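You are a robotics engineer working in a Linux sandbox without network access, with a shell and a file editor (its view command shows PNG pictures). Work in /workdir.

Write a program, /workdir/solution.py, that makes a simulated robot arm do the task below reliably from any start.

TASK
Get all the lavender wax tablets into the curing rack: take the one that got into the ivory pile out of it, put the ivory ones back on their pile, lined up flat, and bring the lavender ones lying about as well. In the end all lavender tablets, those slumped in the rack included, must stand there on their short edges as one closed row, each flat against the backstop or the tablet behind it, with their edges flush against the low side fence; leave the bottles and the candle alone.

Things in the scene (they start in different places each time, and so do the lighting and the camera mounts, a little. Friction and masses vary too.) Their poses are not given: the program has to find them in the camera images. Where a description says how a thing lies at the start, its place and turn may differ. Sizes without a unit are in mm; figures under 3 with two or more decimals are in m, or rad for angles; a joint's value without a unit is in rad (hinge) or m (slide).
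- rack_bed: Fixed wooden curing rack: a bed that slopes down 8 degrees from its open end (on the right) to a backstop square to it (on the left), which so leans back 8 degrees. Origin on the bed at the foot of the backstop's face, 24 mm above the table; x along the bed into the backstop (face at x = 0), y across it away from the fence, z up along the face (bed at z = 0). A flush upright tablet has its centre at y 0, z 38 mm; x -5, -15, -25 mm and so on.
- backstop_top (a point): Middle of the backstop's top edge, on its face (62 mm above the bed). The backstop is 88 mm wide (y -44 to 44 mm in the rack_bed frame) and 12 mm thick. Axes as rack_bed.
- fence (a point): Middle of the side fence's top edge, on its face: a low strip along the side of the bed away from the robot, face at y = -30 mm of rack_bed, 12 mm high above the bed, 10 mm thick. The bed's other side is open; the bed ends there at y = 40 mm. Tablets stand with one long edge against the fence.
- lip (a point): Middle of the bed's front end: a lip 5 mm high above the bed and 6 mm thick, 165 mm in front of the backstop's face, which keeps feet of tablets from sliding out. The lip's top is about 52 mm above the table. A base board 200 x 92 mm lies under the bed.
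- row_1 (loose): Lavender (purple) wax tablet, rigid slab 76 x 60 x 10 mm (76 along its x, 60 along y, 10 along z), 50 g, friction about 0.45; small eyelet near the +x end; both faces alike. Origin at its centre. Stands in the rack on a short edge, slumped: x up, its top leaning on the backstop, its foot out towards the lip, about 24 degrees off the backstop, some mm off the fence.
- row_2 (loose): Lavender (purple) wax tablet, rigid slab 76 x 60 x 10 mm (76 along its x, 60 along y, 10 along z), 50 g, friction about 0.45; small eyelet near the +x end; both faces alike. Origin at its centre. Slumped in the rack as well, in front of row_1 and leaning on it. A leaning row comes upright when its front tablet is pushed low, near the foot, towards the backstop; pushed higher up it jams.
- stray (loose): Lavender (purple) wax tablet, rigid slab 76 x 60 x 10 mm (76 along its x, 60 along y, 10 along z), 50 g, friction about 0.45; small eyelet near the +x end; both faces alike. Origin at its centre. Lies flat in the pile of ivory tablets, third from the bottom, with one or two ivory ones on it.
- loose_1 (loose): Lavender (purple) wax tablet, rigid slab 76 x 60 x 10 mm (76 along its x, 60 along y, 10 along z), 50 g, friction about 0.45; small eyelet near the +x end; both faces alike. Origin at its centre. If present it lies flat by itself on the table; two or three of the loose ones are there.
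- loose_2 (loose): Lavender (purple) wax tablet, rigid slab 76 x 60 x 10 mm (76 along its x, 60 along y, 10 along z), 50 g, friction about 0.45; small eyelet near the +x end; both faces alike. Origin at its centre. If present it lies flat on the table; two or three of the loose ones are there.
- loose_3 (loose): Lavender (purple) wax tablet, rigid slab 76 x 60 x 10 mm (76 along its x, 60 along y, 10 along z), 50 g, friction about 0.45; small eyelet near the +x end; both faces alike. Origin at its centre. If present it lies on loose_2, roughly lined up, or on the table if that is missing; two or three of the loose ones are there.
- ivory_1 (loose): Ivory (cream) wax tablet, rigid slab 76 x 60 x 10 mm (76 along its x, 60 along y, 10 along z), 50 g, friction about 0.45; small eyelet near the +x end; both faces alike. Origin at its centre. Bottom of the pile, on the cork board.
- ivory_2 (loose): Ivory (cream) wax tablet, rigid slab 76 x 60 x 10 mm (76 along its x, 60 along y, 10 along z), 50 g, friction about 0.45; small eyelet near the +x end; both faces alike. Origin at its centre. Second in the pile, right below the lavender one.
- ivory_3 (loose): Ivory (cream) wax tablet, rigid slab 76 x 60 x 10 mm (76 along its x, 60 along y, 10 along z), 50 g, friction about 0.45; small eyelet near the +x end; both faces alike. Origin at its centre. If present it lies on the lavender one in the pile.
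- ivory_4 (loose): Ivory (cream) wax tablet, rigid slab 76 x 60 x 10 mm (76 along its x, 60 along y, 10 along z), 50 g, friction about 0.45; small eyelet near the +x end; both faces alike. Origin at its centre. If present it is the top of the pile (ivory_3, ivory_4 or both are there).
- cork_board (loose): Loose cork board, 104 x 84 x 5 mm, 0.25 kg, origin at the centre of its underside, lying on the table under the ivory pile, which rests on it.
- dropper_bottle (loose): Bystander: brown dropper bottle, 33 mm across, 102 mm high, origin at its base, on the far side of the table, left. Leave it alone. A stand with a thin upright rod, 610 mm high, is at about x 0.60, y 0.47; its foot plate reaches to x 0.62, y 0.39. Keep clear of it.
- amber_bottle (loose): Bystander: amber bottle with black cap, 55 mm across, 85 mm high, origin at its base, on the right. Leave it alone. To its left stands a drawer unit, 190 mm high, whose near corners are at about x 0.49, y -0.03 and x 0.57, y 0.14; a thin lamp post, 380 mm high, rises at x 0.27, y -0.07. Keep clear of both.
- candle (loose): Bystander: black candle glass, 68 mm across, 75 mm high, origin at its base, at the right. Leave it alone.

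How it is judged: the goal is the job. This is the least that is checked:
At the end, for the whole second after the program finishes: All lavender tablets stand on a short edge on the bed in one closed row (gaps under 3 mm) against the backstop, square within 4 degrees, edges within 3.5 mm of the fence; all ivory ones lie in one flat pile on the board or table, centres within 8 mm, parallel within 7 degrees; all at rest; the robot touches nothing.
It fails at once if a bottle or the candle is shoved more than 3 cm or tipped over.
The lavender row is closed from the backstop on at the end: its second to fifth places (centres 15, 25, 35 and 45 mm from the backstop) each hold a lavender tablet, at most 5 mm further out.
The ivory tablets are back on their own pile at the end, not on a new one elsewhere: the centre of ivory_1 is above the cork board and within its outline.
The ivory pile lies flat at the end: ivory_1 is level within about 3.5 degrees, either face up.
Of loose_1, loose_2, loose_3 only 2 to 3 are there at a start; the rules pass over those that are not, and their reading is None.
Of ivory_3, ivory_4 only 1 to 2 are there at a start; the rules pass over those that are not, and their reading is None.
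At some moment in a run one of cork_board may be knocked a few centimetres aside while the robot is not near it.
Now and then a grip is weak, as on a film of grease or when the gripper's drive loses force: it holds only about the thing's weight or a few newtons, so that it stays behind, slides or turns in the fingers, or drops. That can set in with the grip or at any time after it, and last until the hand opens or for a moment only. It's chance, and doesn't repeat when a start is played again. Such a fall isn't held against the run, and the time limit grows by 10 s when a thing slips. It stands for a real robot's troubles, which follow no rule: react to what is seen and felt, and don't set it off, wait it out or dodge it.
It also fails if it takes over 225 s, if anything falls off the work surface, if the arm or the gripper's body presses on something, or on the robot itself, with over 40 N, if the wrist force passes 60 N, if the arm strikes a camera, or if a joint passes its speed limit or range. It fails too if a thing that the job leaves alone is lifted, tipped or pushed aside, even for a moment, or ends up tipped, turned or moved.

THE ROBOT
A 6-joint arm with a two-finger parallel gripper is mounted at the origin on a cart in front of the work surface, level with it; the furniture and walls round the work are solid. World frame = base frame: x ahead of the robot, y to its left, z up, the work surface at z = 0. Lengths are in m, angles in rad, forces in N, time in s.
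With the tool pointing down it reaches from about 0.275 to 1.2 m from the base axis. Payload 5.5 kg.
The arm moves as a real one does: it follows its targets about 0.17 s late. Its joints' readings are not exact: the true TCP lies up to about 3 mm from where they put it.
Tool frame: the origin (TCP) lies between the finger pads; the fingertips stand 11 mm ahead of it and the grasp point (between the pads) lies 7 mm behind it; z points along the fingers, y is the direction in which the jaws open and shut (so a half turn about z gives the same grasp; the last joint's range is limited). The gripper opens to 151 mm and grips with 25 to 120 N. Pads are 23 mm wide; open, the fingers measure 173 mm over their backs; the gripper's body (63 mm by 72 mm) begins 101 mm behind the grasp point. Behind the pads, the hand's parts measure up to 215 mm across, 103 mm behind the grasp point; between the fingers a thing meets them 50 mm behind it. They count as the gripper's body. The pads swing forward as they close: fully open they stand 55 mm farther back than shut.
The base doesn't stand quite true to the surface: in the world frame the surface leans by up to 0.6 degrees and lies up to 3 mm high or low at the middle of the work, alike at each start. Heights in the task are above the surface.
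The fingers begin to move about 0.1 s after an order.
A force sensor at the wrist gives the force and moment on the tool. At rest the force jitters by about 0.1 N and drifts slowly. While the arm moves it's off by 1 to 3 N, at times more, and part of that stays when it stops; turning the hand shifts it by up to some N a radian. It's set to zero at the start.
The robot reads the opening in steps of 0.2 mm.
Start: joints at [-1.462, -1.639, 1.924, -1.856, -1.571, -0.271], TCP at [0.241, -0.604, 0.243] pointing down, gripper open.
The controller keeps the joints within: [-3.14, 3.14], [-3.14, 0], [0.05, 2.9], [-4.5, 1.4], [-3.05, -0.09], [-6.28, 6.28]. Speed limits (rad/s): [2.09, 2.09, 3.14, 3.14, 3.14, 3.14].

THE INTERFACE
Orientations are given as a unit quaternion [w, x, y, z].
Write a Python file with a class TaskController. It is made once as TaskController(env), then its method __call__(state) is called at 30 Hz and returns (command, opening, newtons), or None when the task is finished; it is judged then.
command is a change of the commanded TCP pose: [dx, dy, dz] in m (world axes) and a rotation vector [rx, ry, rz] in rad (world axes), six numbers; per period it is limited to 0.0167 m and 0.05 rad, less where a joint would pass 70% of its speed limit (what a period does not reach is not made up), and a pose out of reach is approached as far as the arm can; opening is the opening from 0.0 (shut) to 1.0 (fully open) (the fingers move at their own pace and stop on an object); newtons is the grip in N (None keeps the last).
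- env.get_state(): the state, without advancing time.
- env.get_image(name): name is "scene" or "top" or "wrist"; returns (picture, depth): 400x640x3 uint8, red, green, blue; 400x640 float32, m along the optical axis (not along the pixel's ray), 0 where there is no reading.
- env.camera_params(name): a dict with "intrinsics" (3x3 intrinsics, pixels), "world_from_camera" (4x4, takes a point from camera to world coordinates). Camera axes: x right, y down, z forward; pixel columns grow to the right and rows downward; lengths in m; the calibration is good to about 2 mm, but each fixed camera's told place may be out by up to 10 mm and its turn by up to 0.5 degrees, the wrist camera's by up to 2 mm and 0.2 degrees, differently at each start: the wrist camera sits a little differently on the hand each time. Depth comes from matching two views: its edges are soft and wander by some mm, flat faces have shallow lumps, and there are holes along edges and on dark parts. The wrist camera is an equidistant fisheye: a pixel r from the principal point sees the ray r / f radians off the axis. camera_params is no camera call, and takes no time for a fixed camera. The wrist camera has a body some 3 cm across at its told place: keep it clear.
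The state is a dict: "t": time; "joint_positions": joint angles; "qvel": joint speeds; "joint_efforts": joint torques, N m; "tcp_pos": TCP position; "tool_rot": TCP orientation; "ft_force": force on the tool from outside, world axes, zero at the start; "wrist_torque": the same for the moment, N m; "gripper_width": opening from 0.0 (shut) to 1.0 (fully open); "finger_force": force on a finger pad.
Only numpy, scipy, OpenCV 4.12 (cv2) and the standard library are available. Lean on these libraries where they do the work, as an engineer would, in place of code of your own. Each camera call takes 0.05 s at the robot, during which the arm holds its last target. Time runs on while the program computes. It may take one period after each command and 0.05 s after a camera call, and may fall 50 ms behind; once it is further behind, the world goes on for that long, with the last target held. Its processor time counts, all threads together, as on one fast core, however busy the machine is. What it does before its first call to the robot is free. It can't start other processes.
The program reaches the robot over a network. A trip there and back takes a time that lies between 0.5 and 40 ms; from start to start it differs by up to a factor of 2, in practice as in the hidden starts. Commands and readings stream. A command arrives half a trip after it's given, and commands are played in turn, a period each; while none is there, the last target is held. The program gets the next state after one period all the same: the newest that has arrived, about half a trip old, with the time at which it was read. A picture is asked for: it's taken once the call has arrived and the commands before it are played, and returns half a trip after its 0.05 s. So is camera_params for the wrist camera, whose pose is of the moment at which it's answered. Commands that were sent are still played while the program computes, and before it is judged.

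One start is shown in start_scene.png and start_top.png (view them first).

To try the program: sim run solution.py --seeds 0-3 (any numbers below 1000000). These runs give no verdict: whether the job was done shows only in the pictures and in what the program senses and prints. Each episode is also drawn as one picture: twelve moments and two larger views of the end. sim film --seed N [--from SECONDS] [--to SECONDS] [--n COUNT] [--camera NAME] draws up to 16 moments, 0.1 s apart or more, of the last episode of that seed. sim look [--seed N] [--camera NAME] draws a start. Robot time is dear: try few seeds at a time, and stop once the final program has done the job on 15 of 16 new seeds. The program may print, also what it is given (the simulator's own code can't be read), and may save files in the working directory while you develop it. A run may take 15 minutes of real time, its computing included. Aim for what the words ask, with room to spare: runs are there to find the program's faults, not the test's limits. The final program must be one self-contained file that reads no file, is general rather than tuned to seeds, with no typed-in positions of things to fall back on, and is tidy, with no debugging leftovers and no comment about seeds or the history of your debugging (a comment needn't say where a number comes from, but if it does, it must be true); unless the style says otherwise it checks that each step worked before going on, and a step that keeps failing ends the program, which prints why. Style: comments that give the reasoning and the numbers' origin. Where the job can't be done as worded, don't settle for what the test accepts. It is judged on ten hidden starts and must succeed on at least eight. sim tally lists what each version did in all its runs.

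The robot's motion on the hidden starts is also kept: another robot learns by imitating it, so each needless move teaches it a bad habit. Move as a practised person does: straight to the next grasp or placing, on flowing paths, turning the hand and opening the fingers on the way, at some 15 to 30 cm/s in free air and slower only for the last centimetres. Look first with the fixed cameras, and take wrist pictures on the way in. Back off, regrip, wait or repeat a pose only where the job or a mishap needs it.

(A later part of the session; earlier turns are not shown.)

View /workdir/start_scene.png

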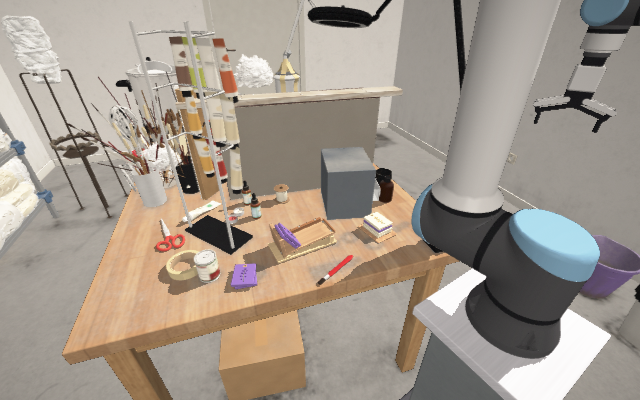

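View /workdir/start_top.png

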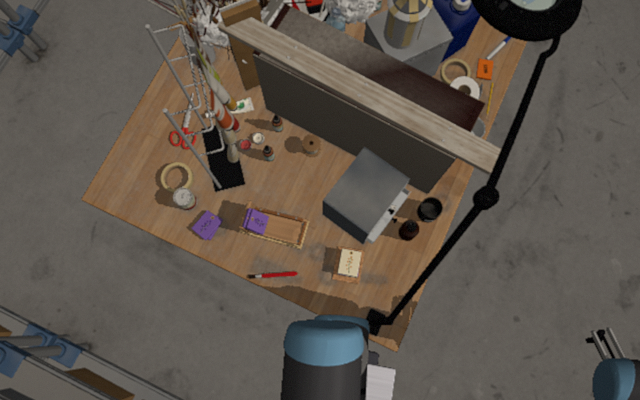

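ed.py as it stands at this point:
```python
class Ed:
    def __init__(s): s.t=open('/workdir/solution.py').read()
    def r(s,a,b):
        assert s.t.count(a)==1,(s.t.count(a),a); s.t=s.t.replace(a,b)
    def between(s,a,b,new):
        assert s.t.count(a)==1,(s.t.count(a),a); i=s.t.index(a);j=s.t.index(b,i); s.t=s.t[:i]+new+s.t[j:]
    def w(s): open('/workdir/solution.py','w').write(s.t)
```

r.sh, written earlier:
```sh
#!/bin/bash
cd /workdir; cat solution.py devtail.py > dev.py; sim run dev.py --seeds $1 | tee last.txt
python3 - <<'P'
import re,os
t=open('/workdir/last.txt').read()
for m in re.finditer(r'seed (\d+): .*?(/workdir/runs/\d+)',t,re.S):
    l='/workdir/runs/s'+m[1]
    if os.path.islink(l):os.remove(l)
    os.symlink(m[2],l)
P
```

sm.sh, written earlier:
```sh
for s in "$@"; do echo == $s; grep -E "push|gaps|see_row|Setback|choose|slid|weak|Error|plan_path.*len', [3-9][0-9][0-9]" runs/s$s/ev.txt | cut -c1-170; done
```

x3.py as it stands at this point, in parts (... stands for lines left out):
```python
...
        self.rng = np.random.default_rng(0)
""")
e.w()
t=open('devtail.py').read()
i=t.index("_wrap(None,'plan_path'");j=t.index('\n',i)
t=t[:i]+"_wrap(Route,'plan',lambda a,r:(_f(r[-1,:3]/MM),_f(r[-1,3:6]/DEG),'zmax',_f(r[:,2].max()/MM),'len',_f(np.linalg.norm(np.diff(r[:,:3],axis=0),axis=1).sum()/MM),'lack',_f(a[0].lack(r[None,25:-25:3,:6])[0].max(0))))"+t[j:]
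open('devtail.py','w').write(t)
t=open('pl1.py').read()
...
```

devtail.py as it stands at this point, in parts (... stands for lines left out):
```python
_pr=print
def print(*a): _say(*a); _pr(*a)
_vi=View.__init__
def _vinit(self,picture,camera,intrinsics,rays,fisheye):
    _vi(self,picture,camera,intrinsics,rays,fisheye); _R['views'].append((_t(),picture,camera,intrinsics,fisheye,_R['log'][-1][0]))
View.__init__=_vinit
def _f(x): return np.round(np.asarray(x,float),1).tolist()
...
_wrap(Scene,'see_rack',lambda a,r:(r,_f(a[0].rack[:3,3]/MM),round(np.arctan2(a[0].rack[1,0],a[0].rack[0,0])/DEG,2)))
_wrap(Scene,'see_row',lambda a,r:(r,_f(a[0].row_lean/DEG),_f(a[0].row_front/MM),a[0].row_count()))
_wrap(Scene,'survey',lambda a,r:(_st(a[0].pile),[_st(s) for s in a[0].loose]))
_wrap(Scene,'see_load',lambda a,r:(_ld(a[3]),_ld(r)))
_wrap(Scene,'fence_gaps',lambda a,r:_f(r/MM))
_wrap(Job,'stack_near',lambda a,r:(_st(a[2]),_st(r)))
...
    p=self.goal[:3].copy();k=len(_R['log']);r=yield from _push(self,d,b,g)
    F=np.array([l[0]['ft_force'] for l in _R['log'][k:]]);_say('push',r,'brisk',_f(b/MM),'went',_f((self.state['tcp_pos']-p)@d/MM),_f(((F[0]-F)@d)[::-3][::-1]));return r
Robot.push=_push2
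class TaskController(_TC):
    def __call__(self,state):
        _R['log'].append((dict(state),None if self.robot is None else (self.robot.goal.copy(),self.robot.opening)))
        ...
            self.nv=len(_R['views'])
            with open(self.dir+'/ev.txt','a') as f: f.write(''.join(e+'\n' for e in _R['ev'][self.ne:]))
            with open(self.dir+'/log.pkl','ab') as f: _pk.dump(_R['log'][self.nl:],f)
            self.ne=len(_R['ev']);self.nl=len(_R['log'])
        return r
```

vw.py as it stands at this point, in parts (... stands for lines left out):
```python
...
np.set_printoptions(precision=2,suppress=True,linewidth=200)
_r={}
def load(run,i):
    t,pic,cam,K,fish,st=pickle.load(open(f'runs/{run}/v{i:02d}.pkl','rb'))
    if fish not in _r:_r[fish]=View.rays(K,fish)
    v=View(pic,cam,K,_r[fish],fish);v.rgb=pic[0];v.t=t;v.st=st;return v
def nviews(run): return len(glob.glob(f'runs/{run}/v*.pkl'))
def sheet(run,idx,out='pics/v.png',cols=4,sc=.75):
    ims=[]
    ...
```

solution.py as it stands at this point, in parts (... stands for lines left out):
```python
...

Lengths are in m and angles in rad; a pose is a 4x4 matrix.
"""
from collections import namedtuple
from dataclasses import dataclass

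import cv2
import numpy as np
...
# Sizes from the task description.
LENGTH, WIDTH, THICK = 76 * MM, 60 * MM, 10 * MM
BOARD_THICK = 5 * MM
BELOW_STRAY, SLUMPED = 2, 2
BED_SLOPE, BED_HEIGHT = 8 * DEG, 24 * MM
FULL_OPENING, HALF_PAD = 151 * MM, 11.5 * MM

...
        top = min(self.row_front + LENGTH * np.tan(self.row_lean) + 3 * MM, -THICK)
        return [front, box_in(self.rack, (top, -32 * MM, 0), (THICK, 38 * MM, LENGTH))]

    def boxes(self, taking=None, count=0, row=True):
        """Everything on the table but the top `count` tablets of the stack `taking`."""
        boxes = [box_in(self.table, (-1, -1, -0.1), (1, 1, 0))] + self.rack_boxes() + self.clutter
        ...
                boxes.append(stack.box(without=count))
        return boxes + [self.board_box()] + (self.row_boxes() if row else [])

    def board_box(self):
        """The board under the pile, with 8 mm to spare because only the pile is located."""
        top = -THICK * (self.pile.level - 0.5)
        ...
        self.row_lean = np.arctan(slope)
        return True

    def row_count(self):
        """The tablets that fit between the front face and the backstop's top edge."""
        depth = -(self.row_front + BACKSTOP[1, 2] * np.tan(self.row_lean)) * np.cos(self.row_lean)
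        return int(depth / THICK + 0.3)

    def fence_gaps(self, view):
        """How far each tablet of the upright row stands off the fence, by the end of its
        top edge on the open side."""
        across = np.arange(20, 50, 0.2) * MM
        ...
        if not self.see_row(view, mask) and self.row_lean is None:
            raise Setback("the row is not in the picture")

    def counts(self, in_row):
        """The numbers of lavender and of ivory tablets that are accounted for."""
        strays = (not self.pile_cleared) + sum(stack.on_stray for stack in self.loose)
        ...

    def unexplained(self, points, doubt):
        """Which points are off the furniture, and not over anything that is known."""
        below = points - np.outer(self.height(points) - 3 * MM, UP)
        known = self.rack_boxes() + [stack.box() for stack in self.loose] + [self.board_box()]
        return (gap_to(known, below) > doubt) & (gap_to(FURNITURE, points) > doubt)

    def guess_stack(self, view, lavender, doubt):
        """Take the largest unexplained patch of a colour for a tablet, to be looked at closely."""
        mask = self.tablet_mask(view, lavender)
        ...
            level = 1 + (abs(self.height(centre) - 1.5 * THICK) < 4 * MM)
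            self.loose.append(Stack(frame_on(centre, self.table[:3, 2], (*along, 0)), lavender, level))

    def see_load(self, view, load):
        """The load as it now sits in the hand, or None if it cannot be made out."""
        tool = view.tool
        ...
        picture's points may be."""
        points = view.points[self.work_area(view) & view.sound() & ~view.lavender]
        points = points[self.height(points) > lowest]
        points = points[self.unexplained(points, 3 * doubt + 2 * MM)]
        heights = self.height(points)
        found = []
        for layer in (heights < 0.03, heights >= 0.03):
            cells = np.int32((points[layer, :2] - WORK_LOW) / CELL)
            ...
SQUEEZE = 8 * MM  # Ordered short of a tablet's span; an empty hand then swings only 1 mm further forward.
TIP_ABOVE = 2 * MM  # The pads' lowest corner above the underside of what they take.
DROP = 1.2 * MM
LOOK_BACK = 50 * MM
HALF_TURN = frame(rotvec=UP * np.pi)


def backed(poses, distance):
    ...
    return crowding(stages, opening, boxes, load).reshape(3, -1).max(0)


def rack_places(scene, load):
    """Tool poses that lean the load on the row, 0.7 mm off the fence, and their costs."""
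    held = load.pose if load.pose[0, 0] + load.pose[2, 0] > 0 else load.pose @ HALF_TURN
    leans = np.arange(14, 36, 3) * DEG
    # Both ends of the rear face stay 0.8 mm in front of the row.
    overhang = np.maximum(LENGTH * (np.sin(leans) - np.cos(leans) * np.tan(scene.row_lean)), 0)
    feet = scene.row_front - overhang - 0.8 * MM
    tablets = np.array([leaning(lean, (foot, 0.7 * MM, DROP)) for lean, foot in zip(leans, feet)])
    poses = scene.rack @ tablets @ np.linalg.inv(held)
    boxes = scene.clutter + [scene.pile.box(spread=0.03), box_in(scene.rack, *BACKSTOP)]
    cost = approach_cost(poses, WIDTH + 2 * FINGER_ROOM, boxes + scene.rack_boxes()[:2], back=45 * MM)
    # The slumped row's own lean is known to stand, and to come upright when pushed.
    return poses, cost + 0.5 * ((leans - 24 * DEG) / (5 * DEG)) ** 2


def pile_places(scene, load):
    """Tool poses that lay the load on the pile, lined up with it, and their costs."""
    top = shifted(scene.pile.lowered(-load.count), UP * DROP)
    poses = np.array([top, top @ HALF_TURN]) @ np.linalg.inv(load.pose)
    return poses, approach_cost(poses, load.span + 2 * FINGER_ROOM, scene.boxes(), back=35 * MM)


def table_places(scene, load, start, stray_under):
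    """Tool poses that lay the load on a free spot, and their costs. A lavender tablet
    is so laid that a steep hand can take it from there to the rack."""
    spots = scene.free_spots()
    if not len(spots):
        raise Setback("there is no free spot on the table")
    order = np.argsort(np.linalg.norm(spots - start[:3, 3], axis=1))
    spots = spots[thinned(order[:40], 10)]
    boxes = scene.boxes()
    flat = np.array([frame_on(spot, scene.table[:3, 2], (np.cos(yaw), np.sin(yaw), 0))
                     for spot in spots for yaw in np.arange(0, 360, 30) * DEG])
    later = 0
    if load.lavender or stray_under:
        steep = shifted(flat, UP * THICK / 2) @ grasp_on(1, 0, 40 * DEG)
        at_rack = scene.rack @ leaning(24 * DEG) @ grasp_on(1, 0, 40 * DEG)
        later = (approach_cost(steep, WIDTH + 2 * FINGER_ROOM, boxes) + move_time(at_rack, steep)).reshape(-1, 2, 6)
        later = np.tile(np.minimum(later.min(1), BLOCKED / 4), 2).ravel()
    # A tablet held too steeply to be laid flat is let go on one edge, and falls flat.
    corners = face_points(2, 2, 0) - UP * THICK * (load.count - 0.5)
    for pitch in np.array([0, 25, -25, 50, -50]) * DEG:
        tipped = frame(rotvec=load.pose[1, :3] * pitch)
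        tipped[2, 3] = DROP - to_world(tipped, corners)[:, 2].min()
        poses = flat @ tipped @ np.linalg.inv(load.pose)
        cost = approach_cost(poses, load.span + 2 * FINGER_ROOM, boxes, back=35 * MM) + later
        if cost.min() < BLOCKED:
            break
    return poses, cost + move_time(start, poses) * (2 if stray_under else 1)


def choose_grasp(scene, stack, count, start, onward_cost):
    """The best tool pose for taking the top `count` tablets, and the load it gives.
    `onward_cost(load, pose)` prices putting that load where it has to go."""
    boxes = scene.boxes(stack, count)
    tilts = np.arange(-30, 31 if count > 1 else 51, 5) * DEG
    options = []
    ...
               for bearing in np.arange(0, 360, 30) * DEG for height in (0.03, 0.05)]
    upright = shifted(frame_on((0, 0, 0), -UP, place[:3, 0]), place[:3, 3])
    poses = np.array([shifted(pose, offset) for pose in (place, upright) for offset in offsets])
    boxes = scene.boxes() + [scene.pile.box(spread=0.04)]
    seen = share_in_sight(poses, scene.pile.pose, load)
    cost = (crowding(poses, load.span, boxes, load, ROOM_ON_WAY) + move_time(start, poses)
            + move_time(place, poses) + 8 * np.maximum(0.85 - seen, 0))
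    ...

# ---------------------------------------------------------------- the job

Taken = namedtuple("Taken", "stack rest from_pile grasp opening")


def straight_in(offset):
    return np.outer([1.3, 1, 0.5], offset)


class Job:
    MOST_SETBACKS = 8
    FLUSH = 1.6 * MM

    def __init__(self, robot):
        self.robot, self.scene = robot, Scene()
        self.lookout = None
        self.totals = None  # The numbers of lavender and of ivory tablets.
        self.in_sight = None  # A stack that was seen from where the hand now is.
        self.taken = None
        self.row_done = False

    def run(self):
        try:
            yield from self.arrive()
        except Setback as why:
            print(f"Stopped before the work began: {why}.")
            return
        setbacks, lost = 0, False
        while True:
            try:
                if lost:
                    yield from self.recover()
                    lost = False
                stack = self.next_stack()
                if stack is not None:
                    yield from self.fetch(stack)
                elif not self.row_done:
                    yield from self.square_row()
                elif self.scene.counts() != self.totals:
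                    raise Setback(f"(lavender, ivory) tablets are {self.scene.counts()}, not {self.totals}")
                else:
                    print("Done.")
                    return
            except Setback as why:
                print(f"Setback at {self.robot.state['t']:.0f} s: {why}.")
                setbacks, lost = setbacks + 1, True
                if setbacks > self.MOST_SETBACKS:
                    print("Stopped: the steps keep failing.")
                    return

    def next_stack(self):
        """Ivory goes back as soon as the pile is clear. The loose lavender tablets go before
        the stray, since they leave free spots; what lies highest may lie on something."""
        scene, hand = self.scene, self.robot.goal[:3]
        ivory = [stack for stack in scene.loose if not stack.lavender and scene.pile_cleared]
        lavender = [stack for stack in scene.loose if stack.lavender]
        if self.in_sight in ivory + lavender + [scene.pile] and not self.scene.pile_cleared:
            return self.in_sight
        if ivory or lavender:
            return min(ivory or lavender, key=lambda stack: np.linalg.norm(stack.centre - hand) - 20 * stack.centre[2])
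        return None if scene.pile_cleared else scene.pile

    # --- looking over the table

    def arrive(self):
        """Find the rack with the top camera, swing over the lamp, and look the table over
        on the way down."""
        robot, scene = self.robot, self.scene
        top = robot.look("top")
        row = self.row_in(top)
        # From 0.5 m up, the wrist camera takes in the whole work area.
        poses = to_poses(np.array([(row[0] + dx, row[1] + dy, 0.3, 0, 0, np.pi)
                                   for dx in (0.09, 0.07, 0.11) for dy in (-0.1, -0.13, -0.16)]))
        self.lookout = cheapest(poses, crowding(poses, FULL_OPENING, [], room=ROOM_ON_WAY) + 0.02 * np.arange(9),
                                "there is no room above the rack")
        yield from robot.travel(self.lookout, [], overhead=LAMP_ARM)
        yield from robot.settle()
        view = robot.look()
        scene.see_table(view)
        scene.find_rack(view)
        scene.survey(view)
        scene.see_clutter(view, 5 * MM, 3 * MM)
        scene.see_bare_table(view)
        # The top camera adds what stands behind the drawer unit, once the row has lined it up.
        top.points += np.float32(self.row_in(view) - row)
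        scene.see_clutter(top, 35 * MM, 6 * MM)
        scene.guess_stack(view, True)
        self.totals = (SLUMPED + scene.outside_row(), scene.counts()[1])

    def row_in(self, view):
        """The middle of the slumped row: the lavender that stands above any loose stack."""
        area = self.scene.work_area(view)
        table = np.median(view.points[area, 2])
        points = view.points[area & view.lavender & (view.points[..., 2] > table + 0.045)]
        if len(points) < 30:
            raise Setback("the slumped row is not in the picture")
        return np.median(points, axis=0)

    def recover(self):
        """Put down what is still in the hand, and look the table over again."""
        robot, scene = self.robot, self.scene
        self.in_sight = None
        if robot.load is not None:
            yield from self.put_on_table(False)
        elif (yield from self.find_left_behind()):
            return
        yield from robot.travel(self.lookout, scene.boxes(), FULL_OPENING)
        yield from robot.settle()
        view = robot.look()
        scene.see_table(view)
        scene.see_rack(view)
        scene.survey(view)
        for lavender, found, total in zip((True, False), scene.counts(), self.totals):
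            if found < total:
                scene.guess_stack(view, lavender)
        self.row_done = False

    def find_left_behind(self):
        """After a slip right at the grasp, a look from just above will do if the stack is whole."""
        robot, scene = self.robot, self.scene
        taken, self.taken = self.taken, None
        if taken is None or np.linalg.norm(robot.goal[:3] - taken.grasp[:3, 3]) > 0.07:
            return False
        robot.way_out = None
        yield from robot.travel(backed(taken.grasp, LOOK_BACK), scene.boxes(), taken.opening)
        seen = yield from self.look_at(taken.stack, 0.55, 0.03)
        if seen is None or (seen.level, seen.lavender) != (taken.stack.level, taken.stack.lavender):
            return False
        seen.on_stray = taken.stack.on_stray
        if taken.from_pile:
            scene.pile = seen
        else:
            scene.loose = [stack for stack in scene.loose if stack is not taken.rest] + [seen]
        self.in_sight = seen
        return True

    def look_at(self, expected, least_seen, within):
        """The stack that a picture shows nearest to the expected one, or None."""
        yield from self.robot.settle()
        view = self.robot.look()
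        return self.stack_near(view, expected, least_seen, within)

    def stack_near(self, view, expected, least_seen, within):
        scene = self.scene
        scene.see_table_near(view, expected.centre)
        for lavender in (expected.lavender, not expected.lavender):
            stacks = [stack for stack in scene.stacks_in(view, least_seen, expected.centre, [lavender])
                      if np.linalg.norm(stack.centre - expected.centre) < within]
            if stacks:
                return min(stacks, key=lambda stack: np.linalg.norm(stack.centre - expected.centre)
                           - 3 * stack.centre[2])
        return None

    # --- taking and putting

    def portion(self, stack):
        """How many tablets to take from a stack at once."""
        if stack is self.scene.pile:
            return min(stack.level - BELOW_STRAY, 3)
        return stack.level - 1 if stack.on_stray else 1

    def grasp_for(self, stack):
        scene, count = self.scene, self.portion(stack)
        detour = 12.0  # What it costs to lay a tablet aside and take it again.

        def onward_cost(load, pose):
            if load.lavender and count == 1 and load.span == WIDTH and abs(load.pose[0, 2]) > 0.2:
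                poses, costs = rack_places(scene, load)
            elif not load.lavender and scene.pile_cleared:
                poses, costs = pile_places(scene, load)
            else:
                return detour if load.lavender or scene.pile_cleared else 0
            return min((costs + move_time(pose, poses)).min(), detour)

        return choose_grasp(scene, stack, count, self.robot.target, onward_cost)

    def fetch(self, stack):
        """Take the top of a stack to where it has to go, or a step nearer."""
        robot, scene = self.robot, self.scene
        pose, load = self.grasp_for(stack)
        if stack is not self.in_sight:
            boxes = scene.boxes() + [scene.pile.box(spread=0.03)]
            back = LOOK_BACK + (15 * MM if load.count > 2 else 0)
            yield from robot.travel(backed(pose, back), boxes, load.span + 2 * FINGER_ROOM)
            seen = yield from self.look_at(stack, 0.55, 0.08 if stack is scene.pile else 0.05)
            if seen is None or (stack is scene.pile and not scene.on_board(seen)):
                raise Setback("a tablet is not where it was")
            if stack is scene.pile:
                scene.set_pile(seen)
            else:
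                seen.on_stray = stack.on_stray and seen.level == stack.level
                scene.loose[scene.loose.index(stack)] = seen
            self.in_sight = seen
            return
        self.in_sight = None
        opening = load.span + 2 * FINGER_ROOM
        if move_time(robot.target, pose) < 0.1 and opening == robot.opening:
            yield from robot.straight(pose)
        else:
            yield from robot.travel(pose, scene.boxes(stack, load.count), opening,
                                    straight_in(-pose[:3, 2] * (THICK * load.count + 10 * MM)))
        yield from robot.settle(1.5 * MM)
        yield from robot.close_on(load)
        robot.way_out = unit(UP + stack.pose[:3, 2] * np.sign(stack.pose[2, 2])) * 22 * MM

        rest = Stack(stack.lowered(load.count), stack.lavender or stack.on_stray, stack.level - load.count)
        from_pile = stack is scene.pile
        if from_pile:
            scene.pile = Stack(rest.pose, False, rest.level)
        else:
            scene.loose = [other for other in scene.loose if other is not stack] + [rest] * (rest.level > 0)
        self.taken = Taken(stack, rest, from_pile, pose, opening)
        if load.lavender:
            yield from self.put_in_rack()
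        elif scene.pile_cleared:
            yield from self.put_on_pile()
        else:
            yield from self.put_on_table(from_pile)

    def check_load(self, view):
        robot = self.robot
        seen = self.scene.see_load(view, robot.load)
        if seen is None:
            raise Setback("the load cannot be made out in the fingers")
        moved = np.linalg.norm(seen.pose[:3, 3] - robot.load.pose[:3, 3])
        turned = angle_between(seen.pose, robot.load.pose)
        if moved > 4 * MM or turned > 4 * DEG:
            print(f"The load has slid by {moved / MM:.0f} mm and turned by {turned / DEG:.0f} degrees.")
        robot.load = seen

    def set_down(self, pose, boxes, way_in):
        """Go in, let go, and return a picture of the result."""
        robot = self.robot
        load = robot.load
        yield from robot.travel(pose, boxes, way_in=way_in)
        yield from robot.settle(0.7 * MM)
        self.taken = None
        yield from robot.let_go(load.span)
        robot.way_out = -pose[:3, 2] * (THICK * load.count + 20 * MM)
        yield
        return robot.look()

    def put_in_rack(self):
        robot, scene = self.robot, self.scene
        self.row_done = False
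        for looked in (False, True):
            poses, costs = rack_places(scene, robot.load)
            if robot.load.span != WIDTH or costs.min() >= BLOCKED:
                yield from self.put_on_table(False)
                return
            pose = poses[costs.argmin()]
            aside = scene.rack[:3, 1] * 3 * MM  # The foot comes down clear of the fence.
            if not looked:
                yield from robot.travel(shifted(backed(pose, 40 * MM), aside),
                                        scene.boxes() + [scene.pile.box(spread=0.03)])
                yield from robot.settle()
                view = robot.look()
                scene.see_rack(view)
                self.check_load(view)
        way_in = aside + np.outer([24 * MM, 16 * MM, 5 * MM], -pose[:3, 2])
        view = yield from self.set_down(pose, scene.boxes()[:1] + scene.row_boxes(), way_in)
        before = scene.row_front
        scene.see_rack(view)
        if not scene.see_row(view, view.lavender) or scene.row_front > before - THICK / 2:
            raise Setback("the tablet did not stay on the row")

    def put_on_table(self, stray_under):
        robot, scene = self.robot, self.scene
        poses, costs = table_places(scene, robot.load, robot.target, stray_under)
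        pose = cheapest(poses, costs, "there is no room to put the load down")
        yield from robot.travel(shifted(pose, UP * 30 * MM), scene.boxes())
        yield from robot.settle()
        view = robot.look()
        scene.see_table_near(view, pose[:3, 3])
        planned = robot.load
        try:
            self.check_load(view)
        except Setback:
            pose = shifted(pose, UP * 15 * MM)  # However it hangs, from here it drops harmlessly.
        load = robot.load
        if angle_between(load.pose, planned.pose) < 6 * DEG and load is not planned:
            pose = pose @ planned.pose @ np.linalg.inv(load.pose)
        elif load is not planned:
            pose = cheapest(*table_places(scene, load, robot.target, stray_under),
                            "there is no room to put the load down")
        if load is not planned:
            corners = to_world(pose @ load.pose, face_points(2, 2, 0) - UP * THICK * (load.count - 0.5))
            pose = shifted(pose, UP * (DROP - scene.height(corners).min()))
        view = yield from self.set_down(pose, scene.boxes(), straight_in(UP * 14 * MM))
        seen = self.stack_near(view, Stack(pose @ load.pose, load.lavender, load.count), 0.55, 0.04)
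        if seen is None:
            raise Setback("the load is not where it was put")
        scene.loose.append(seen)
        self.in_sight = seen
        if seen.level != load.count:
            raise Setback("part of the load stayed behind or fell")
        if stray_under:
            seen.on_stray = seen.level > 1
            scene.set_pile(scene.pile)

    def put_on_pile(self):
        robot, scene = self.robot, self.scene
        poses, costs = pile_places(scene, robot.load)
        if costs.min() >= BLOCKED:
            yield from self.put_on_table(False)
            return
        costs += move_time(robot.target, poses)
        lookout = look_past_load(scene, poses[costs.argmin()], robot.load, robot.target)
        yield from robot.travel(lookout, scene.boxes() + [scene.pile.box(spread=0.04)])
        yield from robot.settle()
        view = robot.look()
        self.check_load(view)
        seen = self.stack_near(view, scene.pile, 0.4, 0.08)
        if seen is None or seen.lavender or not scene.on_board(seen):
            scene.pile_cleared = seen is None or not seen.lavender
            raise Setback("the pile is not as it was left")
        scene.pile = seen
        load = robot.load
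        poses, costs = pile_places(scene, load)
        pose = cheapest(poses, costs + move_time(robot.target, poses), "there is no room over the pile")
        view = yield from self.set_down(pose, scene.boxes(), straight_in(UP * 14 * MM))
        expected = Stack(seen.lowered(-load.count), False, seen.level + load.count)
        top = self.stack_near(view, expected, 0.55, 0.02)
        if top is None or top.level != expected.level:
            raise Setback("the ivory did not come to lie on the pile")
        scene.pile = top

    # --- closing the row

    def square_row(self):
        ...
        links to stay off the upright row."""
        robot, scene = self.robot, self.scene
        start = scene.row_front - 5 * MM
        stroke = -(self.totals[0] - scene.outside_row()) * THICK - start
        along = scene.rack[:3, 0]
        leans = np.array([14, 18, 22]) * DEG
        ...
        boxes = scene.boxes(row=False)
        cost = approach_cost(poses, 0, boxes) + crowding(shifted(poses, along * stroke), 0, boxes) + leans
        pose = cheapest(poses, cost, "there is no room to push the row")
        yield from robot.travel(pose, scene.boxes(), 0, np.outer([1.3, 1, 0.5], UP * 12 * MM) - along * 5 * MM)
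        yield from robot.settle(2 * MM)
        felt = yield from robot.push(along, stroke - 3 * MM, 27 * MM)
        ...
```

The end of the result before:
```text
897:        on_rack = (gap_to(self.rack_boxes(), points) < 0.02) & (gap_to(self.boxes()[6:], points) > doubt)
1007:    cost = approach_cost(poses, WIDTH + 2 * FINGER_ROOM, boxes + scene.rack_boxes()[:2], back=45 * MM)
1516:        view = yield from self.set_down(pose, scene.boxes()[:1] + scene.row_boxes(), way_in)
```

```bash
cd /workdir && cat > x7.py <<'E'
from ed import Ed
e=Ed()
e.r("from collections import namedtuple\n","from collections import namedtuple\nfrom copy import copy\n")
e.between("    def boxes(self, taking=None","    def board_box(self):",'''    def things(self, taking=None, count=0):
        """What lies about, but for the top `count` tablets of the stack `taking`."""
        stacks = [stack.box(without=count * (stack is taking)) for stack in self.loose + [self.pile]
                  if stack is not taking or stack.level > count]
        return stacks + [self.board_box()] + self.clutter

    def boxes(self, taking=None, count=0, row=True):
        table = box_in(self.table, (-1, -1, -0.1), (1, 1, 0))
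        return [table] + self.rack_boxes() + self.things(taking, count) + (self.row_boxes() if row else [])

    def boxes_on_way(self):
        """Out of sight, the board may have been knocked aside with the pile on it."""
        return self.boxes() + [self.pile.box(spread=0.035)]

''')
e.between("    def row_count(self):","    def fence_gaps(",'''    def row_count(self):
        """The tablets that fit between the front face and the backstop's top edge. A slumped
        row fans out from the rearmost tablet's lean to the front one's."""
        depth = -self.row_front - BACKSTOP[1, 2] * np.tan(self.row_lean)
        return int(depth * np.cos(min(self.row_lean, (self.row_lean + SLUMP) / 2)) / THICK + 0.35)

''')
e.r("BELOW_STRAY, SLUMPED = 2, 2\n","BELOW_STRAY, SLUMP = 2, 24 * DEG\n")
e.between("    def counts(self, in_row):","    def see_load(",'''    @property
    def pile_ready(self):
        return self.pile.level == self.lined_up

    def counts(self):
        """The numbers of lavender and of ivory tablets that are accounted for."""
        hidden = (not self.pile_cleared) + sum(stack.on_stray for stack in self.loose)
        lavender = hidden + sum(stack.level for stack in self.loose if stack.lavender)
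        ivory = sum(stack.level for stack in self.loose + [self.pile]) - lavender
        return np.array([self.row_count() + lavender, ivory])

    def guess_stack(self, view, lavender, doubt):
        """Take the largest unexplained patch of a colour for a tablet, to be looked at closely."""
        mask = self.tablet_mask(view, lavender)
        mask[mask] = gap_to(self.things() + self.row_boxes() + FURNITURE, view.points[mask]) > doubt
        count, labels, stats, _ = cv2.connectedComponentsWithStats(np.uint8(mask))
        if count > 1 and stats[1:, cv2.CC_STAT_AREA].max() > 100:
            points = np.float64(view.points[labels == 1 + stats[1:, cv2.CC_STAT_AREA].argmax()])
            along = np.linalg.eigh(np.cov(points[:, :2].T))[1][:, 1]
            centre = np.median(points, axis=0) - UP * THICK / 2
            level = 2 if abs(self.height(centre) - 1.5 * THICK) < 4 * MM else 1
            self.loose.append(Stack(frame_on(centre, self.table[:3, 2], (*along, 0)), lavender, level))

''')
e.r('''        points = points[self.unexplained(points, 3 * doubt + 2 * MM)]
        heights = self.height(points)
''','''        below = points - np.outer(self.height(points) - 3 * MM, UP)
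        known = self.rack_boxes() + [stack.box() for stack in self.loose] + [self.board_box()]
        points = points[np.minimum(gap_to(known, below), gap_to(FURNITURE, points)) > 3 * doubt + 2 * MM]
        heights = self.height(points)
''')
e.between("def rack_places(","def choose_grasp(",'''def rack_places(scene, load):
    """Tool poses that lean the load on the row, 0.7 mm off the fence, and their costs."""
    held = load.pose if load.pose[0, 0] + load.pose[2, 0] > 0 else load.pose @ HALF_TURN
    leans = np.arange(14, 36, 3) * DEG
    # Both ends of the rear face stay 0.8 mm in front of the row.
    overhang = np.maximum(LENGTH * (np.sin(leans) - np.cos(leans) * np.tan(scene.row_lean)), 0)
    feet = scene.row_front - overhang - 0.8 * MM
    tablets = np.array([leaning(lean, (foot, 0.7 * MM, DROP)) for lean, foot in zip(leans, feet)])
    poses = scene.rack @ tablets @ np.linalg.inv(held)
    boxes = scene.things() + [scene.pile.box(spread=0.035)] + scene.rack_boxes()
    cost = approach_cost(poses, WIDTH + 2 * FINGER_ROOM, boxes, back=45 * MM)
    cost += BLOCKED * ((poses[:, 2, 2] > -np.cos(38 * DEG)) | (load.span != WIDTH))
    # The slumped row's own lean is known to stand, and to come upright when pushed.
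    return poses, cost + 0.5 * ((leans - SLUMP) / (5 * DEG)) ** 2


def pile_places(scene, load):
    """Tool poses that lay the load on the pile, lined up with it, and their costs."""
    top = shifted(scene.pile.lowered(-load.count), UP * DROP)
    poses = np.array([top, top @ HALF_TURN]) @ np.linalg.inv(load.pose)
    return poses, approach_cost(poses, load.span + 2 * FINGER_ROOM, scene.boxes(), back=35 * MM)


def table_places(scene, load, start, stray_under):
    """Tool poses that lay the load on a free spot, and their costs. A lavender tablet
    is so laid that a steep hand can take it from there to the rack."""
    spots = scene.free_spots()
    if not len(spots):
        raise Setback("there is no free spot on the table")
    order = np.argsort(np.linalg.norm(spots - start[:3, 3], axis=1))
    boxes = scene.boxes()
    flat = np.array([frame_on(spot, scene.table[:3, 2], (np.cos(yaw), np.sin(yaw), 0))
                     for spot in spots[thinned(order[:48], 12)] for yaw in np.arange(0, 360, 30) * DEG])
    # A tablet held too steeply to be laid flat is let go on one edge, and falls flat.
    corners = face_points(2, 2, 0) - UP * THICK * (load.count - 0.5)
    for pitch in np.array([0, 25, -25, 50, -50]) * DEG:
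        tipped = frame(rotvec=load.pose[1, :3] * pitch)
        tipped[2, 3] = DROP - to_world(tipped, corners)[:, 2].min()
        poses = flat @ tipped @ np.linalg.inv(load.pose)
        cost = approach_cost(poses, load.span + 2 * FINGER_ROOM, boxes, back=35 * MM)
        if cost.min() < BLOCKED:
            break
    # Ivory has to come back the same way.
    cost += move_time(start, poses) * (1 if load.lavender else 3)
    if load.lavender or stray_under:
        steep = shifted(flat, UP * THICK / 2) @ grasp_on(1, 0, 38 * DEG)
        at_rack = scene.rack @ leaning(SLUMP) @ grasp_on(1, 0, 38 * DEG)
        onward = np.minimum(approach_cost(steep, WIDTH + 2 * FINGER_ROOM, boxes), DETOUR) + move_time(at_rack, steep)
        other_end = np.roll(np.arange(len(flat)).reshape(-1, 12), 6, axis=1).ravel()
        cost += np.min([onward[end] + load.lavender * move_time(poses, steep[end])
                        for end in (slice(None), other_end)], axis=0)
    return poses, cost


''')
e.r("LOOK_BACK = 50 * MM\n","LOOK_BACK = 50 * MM\nDETOUR = 10.0  # The cost of laying a tablet aside and taking it again.\n")
e.r("    boxes = scene.boxes() + [scene.pile.box(spread=0.04)]\n    seen =","    boxes = scene.boxes_on_way()\n    seen =")
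e.between("Taken = namedtuple(","    # --- closing the row",'''def straight_in(offset):
    return np.outer([1.3, 1, 0.5], offset)


class Job:
    MOST_SETBACKS = 5  # Since a tablet last got to its place.
    FLUSH = 1.6 * MM

    def __init__(self, robot):
        self.robot, self.scene = robot, Scene()
        self.lookout = None
        self.top_error = None  # How far off the top camera's points are.
        self.totals = None  # The numbers of lavender and of ivory tablets.
        self.in_sight = None  # A stack that was seen from where the hand now is.
        self.taken = None  # Where the load was taken, and the scene as it was before.
        self.setbacks = 0
        self.refused = []  # Where a tablet could not be taken.
        self.row_done = False

    def run(self):
        try:
            yield from self.arrive()
        except Setback as why:
            print(f"Stopped before the work began: {why}.")
            return
        lost = False
        while self.setbacks <= self.MOST_SETBACKS:
            stack = None
            try:
                if lost:
                    yield from self.recover()
                    lost = False
                stack = self.next_stack()
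                if stack is None and self.row_done:
                    if (self.scene.counts() < self.totals).any():
                        raise Setback("a tablet is missing")
                    print("Done.")
                    return
                if stack is None:
                    yield from self.square_row()
                elif stack is self.in_sight:
                    yield from self.move(stack)
                else:
                    yield from self.approach(stack)
            except Setback as why:
                print(f"Setback at {self.robot.state['t']:.0f} s: {why}.")
                self.setbacks, lost = self.setbacks + 1, True
                if stack is not None and self.taken is None:
                    self.refused.append(stack.centre)
        print("Stopped: the steps keep failing.")

    def next_stack(self):
        """Ivory goes back as soon as the pile is ready for it. The loose lavender tablets go
        before the stray, since they leave free spots. What lies highest may lie on something,
        and what could not be taken may come free later."""
        scene = self.scene

        def rank(stack):
            kind = 2 if stack is scene.pile else stack.lavender
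            refusals = sum(np.linalg.norm(stack.centre - place) < 0.03 for place in self.refused)
            away = np.linalg.norm(stack.centre - self.robot.goal[:3]) - 10 * stack.centre[2]
            return kind + 3 * refusals, stack is not self.in_sight, away

        stacks = [stack for stack in scene.loose if stack.lavender or scene.pile_ready]
        return min(stacks + [scene.pile] * (not scene.pile_ready), key=rank, default=None)

    # --- looking over the table

    def arrive(self):
        """Find the rack with the top camera, swing over the lamp, and look the table over
        on the way down."""
        robot, scene = self.robot, self.scene
        top = robot.look("top")
        row = self.row_in(top)
        # From 0.5 m up, the wrist camera takes in nearly all the work area.
        poses = to_poses(np.array([(row[0] + dx, row[1] + dy, 0.3, 0, 0, np.pi)
                                   for dx in (0.09, 0.07, 0.11) for dy in (-0.1, -0.13, -0.16)]))
        self.lookout = cheapest(poses, crowding(poses, FULL_OPENING, [], room=ROOM_ON_WAY) + 0.02 * np.arange(9),
                                "there is no room above the rack")
        yield from robot.travel(self.lookout, [], overhead=LAMP_ARM)
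        yield from robot.settle()
        view = robot.look()
        scene.see_table(view)
        scene.find_rack(view)
        scene.survey(view)
        # The top camera adds what is out of this picture, once the row has lined it up.
        self.top_error = np.float32(row - self.row_in(view))
        top.points -= self.top_error
        scene.guess_stack(top, True, 12 * MM)
        scene.see_clutter(view, 5 * MM, 3 * MM)
        scene.see_clutter(top, 35 * MM, 6 * MM)
        scene.see_bare_table(view)
        self.totals = scene.counts()

    def row_in(self, view):
        """The middle of the slumped row: the lavender that stands above any loose stack."""
        area = self.scene.work_area(view)
        table = np.median(view.points[area, 2])
        points = view.points[area & view.lavender & (view.points[..., 2] > table + 0.045)]
        if len(points) < 30:
            raise Setback("the slumped row is not in the picture")
        return np.median(points, axis=0)

    def recover(self):
        """Put down what is still in the hand, and look the table over again."""
        robot, scene = self.robot, self.scene
        taken, self.taken, self.in_sight = self.taken, None, None
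        if robot.load is not None:
            yield from self.put_on_table(False)
        elif taken is not None and np.linalg.norm(robot.goal[:3] - taken[0]) < 0.07:
            self.scene = taken[1]  # It stayed behind; the look on the way in will confirm that.
            return
        yield from robot.travel(self.lookout, scene.boxes_on_way(), FULL_OPENING)
        yield from robot.settle()
        view = robot.look()
        scene.see_table(view)
        scene.see_rack(view)
        scene.survey(view)
        self.row_done = False
        for doubt in (5 * MM, 12 * MM):
            for lavender, missing in zip((True, False), self.totals - scene.counts()):
                if missing > 0 and scene.counts().sum() < self.totals.sum():
                    scene.guess_stack(view, lavender, doubt)
            if view.tool is None or scene.counts().sum() >= self.totals.sum():
                break
            view = robot.look("top")
            view.points -= self.top_error

    def stack_near(self, view, expected, least_seen, within):
        """The stack that the picture shows nearest to the expected one, or None."""
        scene, load = self.scene, self.robot.load
        scene.see_table_near(view, expected.centre)
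        held = UP if load is None else to_world(view.tool, load.pose[:3, 3])
        for lavender in (expected.lavender, not expected.lavender):
            stacks = [stack for stack in scene.stacks_in(view, least_seen, expected.centre, [lavender])
                      if np.linalg.norm(stack.centre - expected.centre) < within
                      and np.linalg.norm(stack.centre - held) > 0.025]
            if stacks:
                return min(stacks, key=lambda stack: np.linalg.norm(stack.centre - expected.centre)
                           - 3 * stack.centre[2])
        return None

    # --- taking and putting

    def grasp_for(self, stack):
        """Two tablets can be taken at once, but not three: the pads splay a little under
        load, and in trials the third stayed behind half the time."""
        scene = self.scene
        covers_stray = stack is scene.pile and not scene.pile_cleared and stack.level > BELOW_STRAY + 1
        count = 2 if covers_stray or stack.paired else 1

        def onward_cost(load, pose):
            if covers_stray:
                return 0
            if load.lavender and (load.span != WIDTH or load.pose[0, 2] < 0.2):
                return DETOUR
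            poses, costs = (rack_places if load.lavender else pile_places)(scene, load)
            return min((costs + move_time(pose, poses)).min(), DETOUR)

        return choose_grasp(scene, stack, count, self.robot.target, onward_cost)

    def approach(self, stack):
        """Bring the open hand to just short of a stack, and look at it from there."""
        robot, scene = self.robot, self.scene
        pose, load = self.grasp_for(stack)
        yield from robot.travel(backed(pose, LOOK_BACK), scene.boxes_on_way(), load.span + 2 * FINGER_ROOM)
        yield from robot.settle()
        seen = self.stack_near(robot.look(), stack, 0.55, 0.08 if stack is scene.pile else 0.05)
        if seen is None or seen.level < stack.level or (stack is scene.pile and not scene.on_board(seen)):
            raise Setback("a tablet is not where it was")
        if stack is scene.pile:
            scene.set_pile(seen)
        else:
            if (seen.level, seen.lavender) == (stack.level, stack.lavender):
                seen.on_stray, seen.paired = stack.on_stray, stack.paired
            scene.loose = [seen if other is stack else other for other in scene.loose]
        self.in_sight = seen

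    def move(self, stack):
        """Take the top of the stack in sight to where it has to go, or a step nearer."""
        robot, scene = self.robot, self.scene
        self.in_sight = None
        pose, load = self.grasp_for(stack)
        opening = load.span + 2 * FINGER_ROOM
        if move_time(robot.target, pose) < 0.1 and opening == robot.opening:
            yield from robot.straight(pose)
        else:
            yield from robot.travel(pose, scene.boxes(stack, load.count), opening,
                                    straight_in(-pose[:3, 2] * (THICK * load.count + 10 * MM)))
        yield from robot.settle(1.5 * MM)
        yield from robot.close_on(load)
        robot.way_out = unit(UP + stack.pose[:3, 2]) * 22 * MM

        self.taken = pose[:3, 3], copy(scene)
        rest = Stack(stack.lowered(load.count), stack.lavender or stack.on_stray, stack.level - load.count)
        stray_under = stack is scene.pile and load.count == 2 and rest.level == BELOW_STRAY
        if stack is scene.pile:
            scene.pile_cleared |= load.lavender
            rest.lavender = not scene.pile_cleared and rest.level == BELOW_STRAY + 1
            scene.set_pile(rest)
        else:
            scene.loose = [other for other in scene.loose if other is not stack] + [rest] * (rest.level > 0)
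        if load.lavender:
            yield from self.put_in_rack()
        elif scene.pile_ready and not stray_under:
            yield from self.put_on_pile()
        else:
            yield from self.put_on_table(stray_under)
        self.taken = None

    def check_load(self, view):
        robot = self.robot
        seen = self.scene.see_load(view, robot.load)
        if seen is None:
            raise Setback("the load cannot be made out in the fingers")
        moved = np.linalg.norm(seen.pose[:3, 3] - robot.load.pose[:3, 3])
        turned = angle_between(seen.pose, robot.load.pose)
        if moved > 4 * MM or turned > 4 * DEG:
            print(f"The load has slid by {moved / MM:.0f} mm and turned by {turned / DEG:.0f} degrees.")
        robot.load = seen

    def set_down(self, pose, boxes, way_in):
        """Go in, let go, and return a picture of the result."""
        robot = self.robot
        load = robot.load
        yield from robot.travel(pose, boxes, way_in=way_in)
        yield from robot.settle(0.7 * MM)
        self.taken = None
        yield from robot.let_go(load.span)
        robot.way_out = -pose[:3, 2] * (THICK * load.count + 20 * MM)
        yield
        return robot.look()

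    def put_in_rack(self):
        robot, scene = self.robot, self.scene
        self.row_done = False
        aside = scene.rack[:3, 1] * 3 * MM  # The foot comes down clear of the fence.
        poses, costs = rack_places(scene, robot.load)
        if costs.min() < BLOCKED:
            yield from robot.travel(shifted(backed(poses[costs.argmin()], 40 * MM), aside), scene.boxes_on_way())
            yield from robot.settle()
            view = robot.look()
            scene.see_rack(view)
            self.check_load(view)
            poses, costs = rack_places(scene, robot.load)
        if costs.min() >= BLOCKED:
            yield from self.put_on_table(False)
            return
        pose = poses[costs.argmin()]
        way_in = aside + np.outer([24 * MM, 16 * MM, 5 * MM], -pose[:3, 2])
        view = yield from self.set_down(pose, scene.row_boxes(), way_in)
        before = scene.row_front
        scene.see_rack(view)
        if not scene.see_row(view, view.lavender) or scene.row_front > before - THICK / 2:
            raise Setback("the tablet did not stay on the row")
        self.setbacks, self.refused = 0, []

    def put_on_table(self, stray_under):
        robot, scene = self.robot, self.scene
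        planned = robot.load
        no_room = "there is no room to put the load down"
        pose = cheapest(*table_places(scene, planned, robot.target, stray_under), no_room)
        yield from robot.travel(shifted(pose, UP * 30 * MM), scene.boxes())
        yield from robot.settle()
        view = robot.look()
        scene.see_table_near(view, pose[:3, 3])
        try:
            self.check_load(view)
            drop = DROP
        except Setback:
            drop = 15 * MM  # However it hangs, from there it falls harmlessly.
        load = robot.load
        if angle_between(load.pose, planned.pose) < 6 * DEG:
            pose = pose @ planned.pose @ np.linalg.inv(load.pose)
        else:
            pose = cheapest(*table_places(scene, load, robot.target, stray_under), no_room)
        corners = to_world(pose @ load.pose, face_points(2, 2, 0) - UP * THICK * (load.count - 0.5))
        pose = shifted(pose, UP * (drop - scene.height(corners).min()))
        view = yield from self.set_down(pose, scene.boxes(), straight_in(UP * 14 * MM))
        seen = self.stack_near(view, Stack(pose @ load.pose, load.lavender, load.count), 0.55, 0.04)
        if seen is None:
            raise Setback("the load is not where it was put")
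        scene.loose = scene.loose + [seen]
        if seen.level != load.count:
            raise Setback("part of the load stayed behind or fell")
        seen.on_stray, seen.paired = stray_under, load.count == 2 and not stray_under
        self.in_sight = seen

    def put_on_pile(self):
        robot, scene = self.robot, self.scene
        poses, costs = pile_places(scene, robot.load)
        if costs.min() >= BLOCKED:
            yield from self.put_on_table(False)
            return
        place = poses[np.argmin(costs + move_time(robot.target, poses))]
        yield from robot.travel(look_past_load(scene, place, robot.load, robot.target), scene.boxes_on_way())
        yield from robot.settle()
        view = robot.look()
        self.check_load(view)
        seen = self.stack_near(view, scene.pile, 0.4, 0.08)
        if seen is None or not scene.on_board(seen):
            raise Setback("the pile is not where it was")
        scene.set_pile(seen)
        if not scene.pile_ready:
            raise Setback("something is still on the pile")
        load = robot.load
        poses, costs = pile_places(scene, load)
        pose = cheapest(poses, costs + move_time(robot.target, poses), "there is no room over the pile")
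        view = yield from self.set_down(pose, scene.boxes(), straight_in(UP * 14 * MM))
        expected = Stack(seen.lowered(-load.count), False, seen.level + load.count)
        top = self.stack_near(view, expected, 0.55, 4 * MM)
        scene.pile = top or expected
        if top is None or abs(top.pose[:3, 0] @ expected.pose[:3, 1]) > np.sin(3 * DEG):
            raise Setback("the ivory did not come to lie lined up on the pile")
        scene.lined_up = top.level
        self.setbacks, self.refused = 0, []

''')
e.r("stroke = -(self.totals[0] - scene.outside_row()) * THICK - start","stroke = -max(self.totals[0], scene.row_count()) * THICK - start")
e.r("yield from robot.travel(pose, scene.boxes(), 0, np.outer","yield from robot.travel(pose, scene.boxes_on_way(), 0, np.outer")
e.r("""        self.in_sight = None
        pose, load = self.grasp_for(stack)
        opening""","""        pose, load = self.grasp_for(stack)
        self.in_sight = None
        opening""")
e.r("        self.robot.goal","        self.robot.goal") if 0 else None
e.w()
t=open('devtail.py').read()
t=t.replace("intrinsics,rays,fisheye):\n    _vi(self,picture,camera,intrinsics,rays,fisheye); _R['views'].append((_t(),picture,camera,intrinsics,fisheye,_R['log'][-1][0]))","intrinsics,rays,tool):\n    _vi(self,picture,camera,intrinsics,rays,tool); _R['views'].append((_t(),picture,camera,intrinsics,tool,_R['log'][-1][0]))")
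t=t.replace("(_ld(a[3]),_ld(r))","(_ld(a[2]),_ld(r))")
t=t.replace("class TaskController(_TC):","""_wrap(Scene,'guess_stack',lambda a,r:(a[2],[_st(s) for s in a[0].loose]))
from copy import deepcopy as _dc
_ns=Job.next_stack
def _ns2(self):
    _R.setdefault('jobs',[]).append(_pk.dumps((_t(),{k:(v if k not in('pile','loose') else [x.__dict__ for x in (v if k=='loose' else [v])]) if k!='clutter' else [tuple(b) for b in v] for k,v in self.scene.__dict__.items()},self.robot.goal,self.totals)));return _ns(self)
Job.next_stack=_ns2
class TaskController(_TC):""")
t=t.replace("            self.ne=len","            _pk.dump(_R.get('jobs',[]),open(self.dir+'/jobs.pkl','wb'))\n            self.ne=len")
open('devtail.py','w').write(t)
t=open('vw.py').read()
t=t.replace("""    t,pic,cam,K,fish,st=pickle.load(open(f'runs/{run}/v{i:02d}.pkl','rb'))
""","""    t,pic,cam,K,tool,st=pickle.load(open(f'runs/{run}/v{i:02d}.pkl','rb'))
    if isinstance(tool,bool):tool=np.eye(4) if tool else None
    fish=tool is not None
""").replace("_r[fish],fish)","_r[fish],tool)").replace("def nviews","""def jobs(run):
    out=[]
    for b in pickle.load(open(f'runs/{run}/jobs.pkl','rb')):
        t,d,goal,tot=pickle.loads(b);s=Scene();s.__dict__.update(d);s.pile=Stack(**d['pile'][0]);s.loose=[Stack(**x) for x in d['loose']];s.clutter=[Box(*b) for b in d['clutter']];out.append((t,s,goal,tot))
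    return out
def nviews""")
open('vw.py','w').write(t)
E
python3 x7.py; grep -n "SLUMPED\|outside_row\|look_at\|24 \* DEG" solution.py; python3 -m pyflakes solution.py 2>&1 | head; sed -i 's/plan_path\.\*len/plan .*len/' sm.sh; ./r.sh 0,4,5,6
```

```text
37:BELOW_STRAY, SLUMP = 2, 24 * DEG
seed 0: ran (67.57 s, 0.34 s of it while the program computed)
  peaks (forces smoothed over 0.04 s; joint_speed as a share of its limit): {'wrist_N': 19.47, 'joint_speed': 0.44}
  printed:
    /workdir/runs/124737
    Setback at 19 s: no grasp is free.
    Setback at 62 s: the hand met something.
    Setback at 62 s: the hand met something.
    Done.
seed 4: ran (78.06 s, 0.22 s of it while the program computed)
  peaks (forces smoothed over 0.04 s; joint_speed as a share of its limit): {'wrist_N': 15.65, 'joint_speed': 0.44}
  printed:
    /workdir/runs/113747
    The load has slid by 3 mm and turned by 7 degrees.
    Setback at 72 s: the hand met something.
    Setback at 72 s: the hand met something.
    Done.
seed 5: ran (50.94 s, 0.26 s of it while the program computed)
  peaks (forces smoothed over 0.04 s; joint_speed as a share of its limit): {'wrist_N': 14.98, 'joint_speed': 0.35}
  printed:
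    /workdir/runs/115926
    Done.
seed 6: ran (61.2 s, 0.38 s of it while the program computed)
  peaks (forces smoothed over 0.04 s; joint_speed as a share of its limit): {'wrist_N': 11.05, 'joint_speed': 0.36}
  printed:
    /workdir/runs/106047
    Done.
seed 0 drawn, picture: /workdir/pics/film_57_0.png
seed 4 drawn, picture: /workdir/pics/film_57_4.png
seed 5 drawn, picture: /workdir/pics/film_57_5.png
seed 6 drawn, picture: /workdir/pics/film_57_6.png
4 run
```

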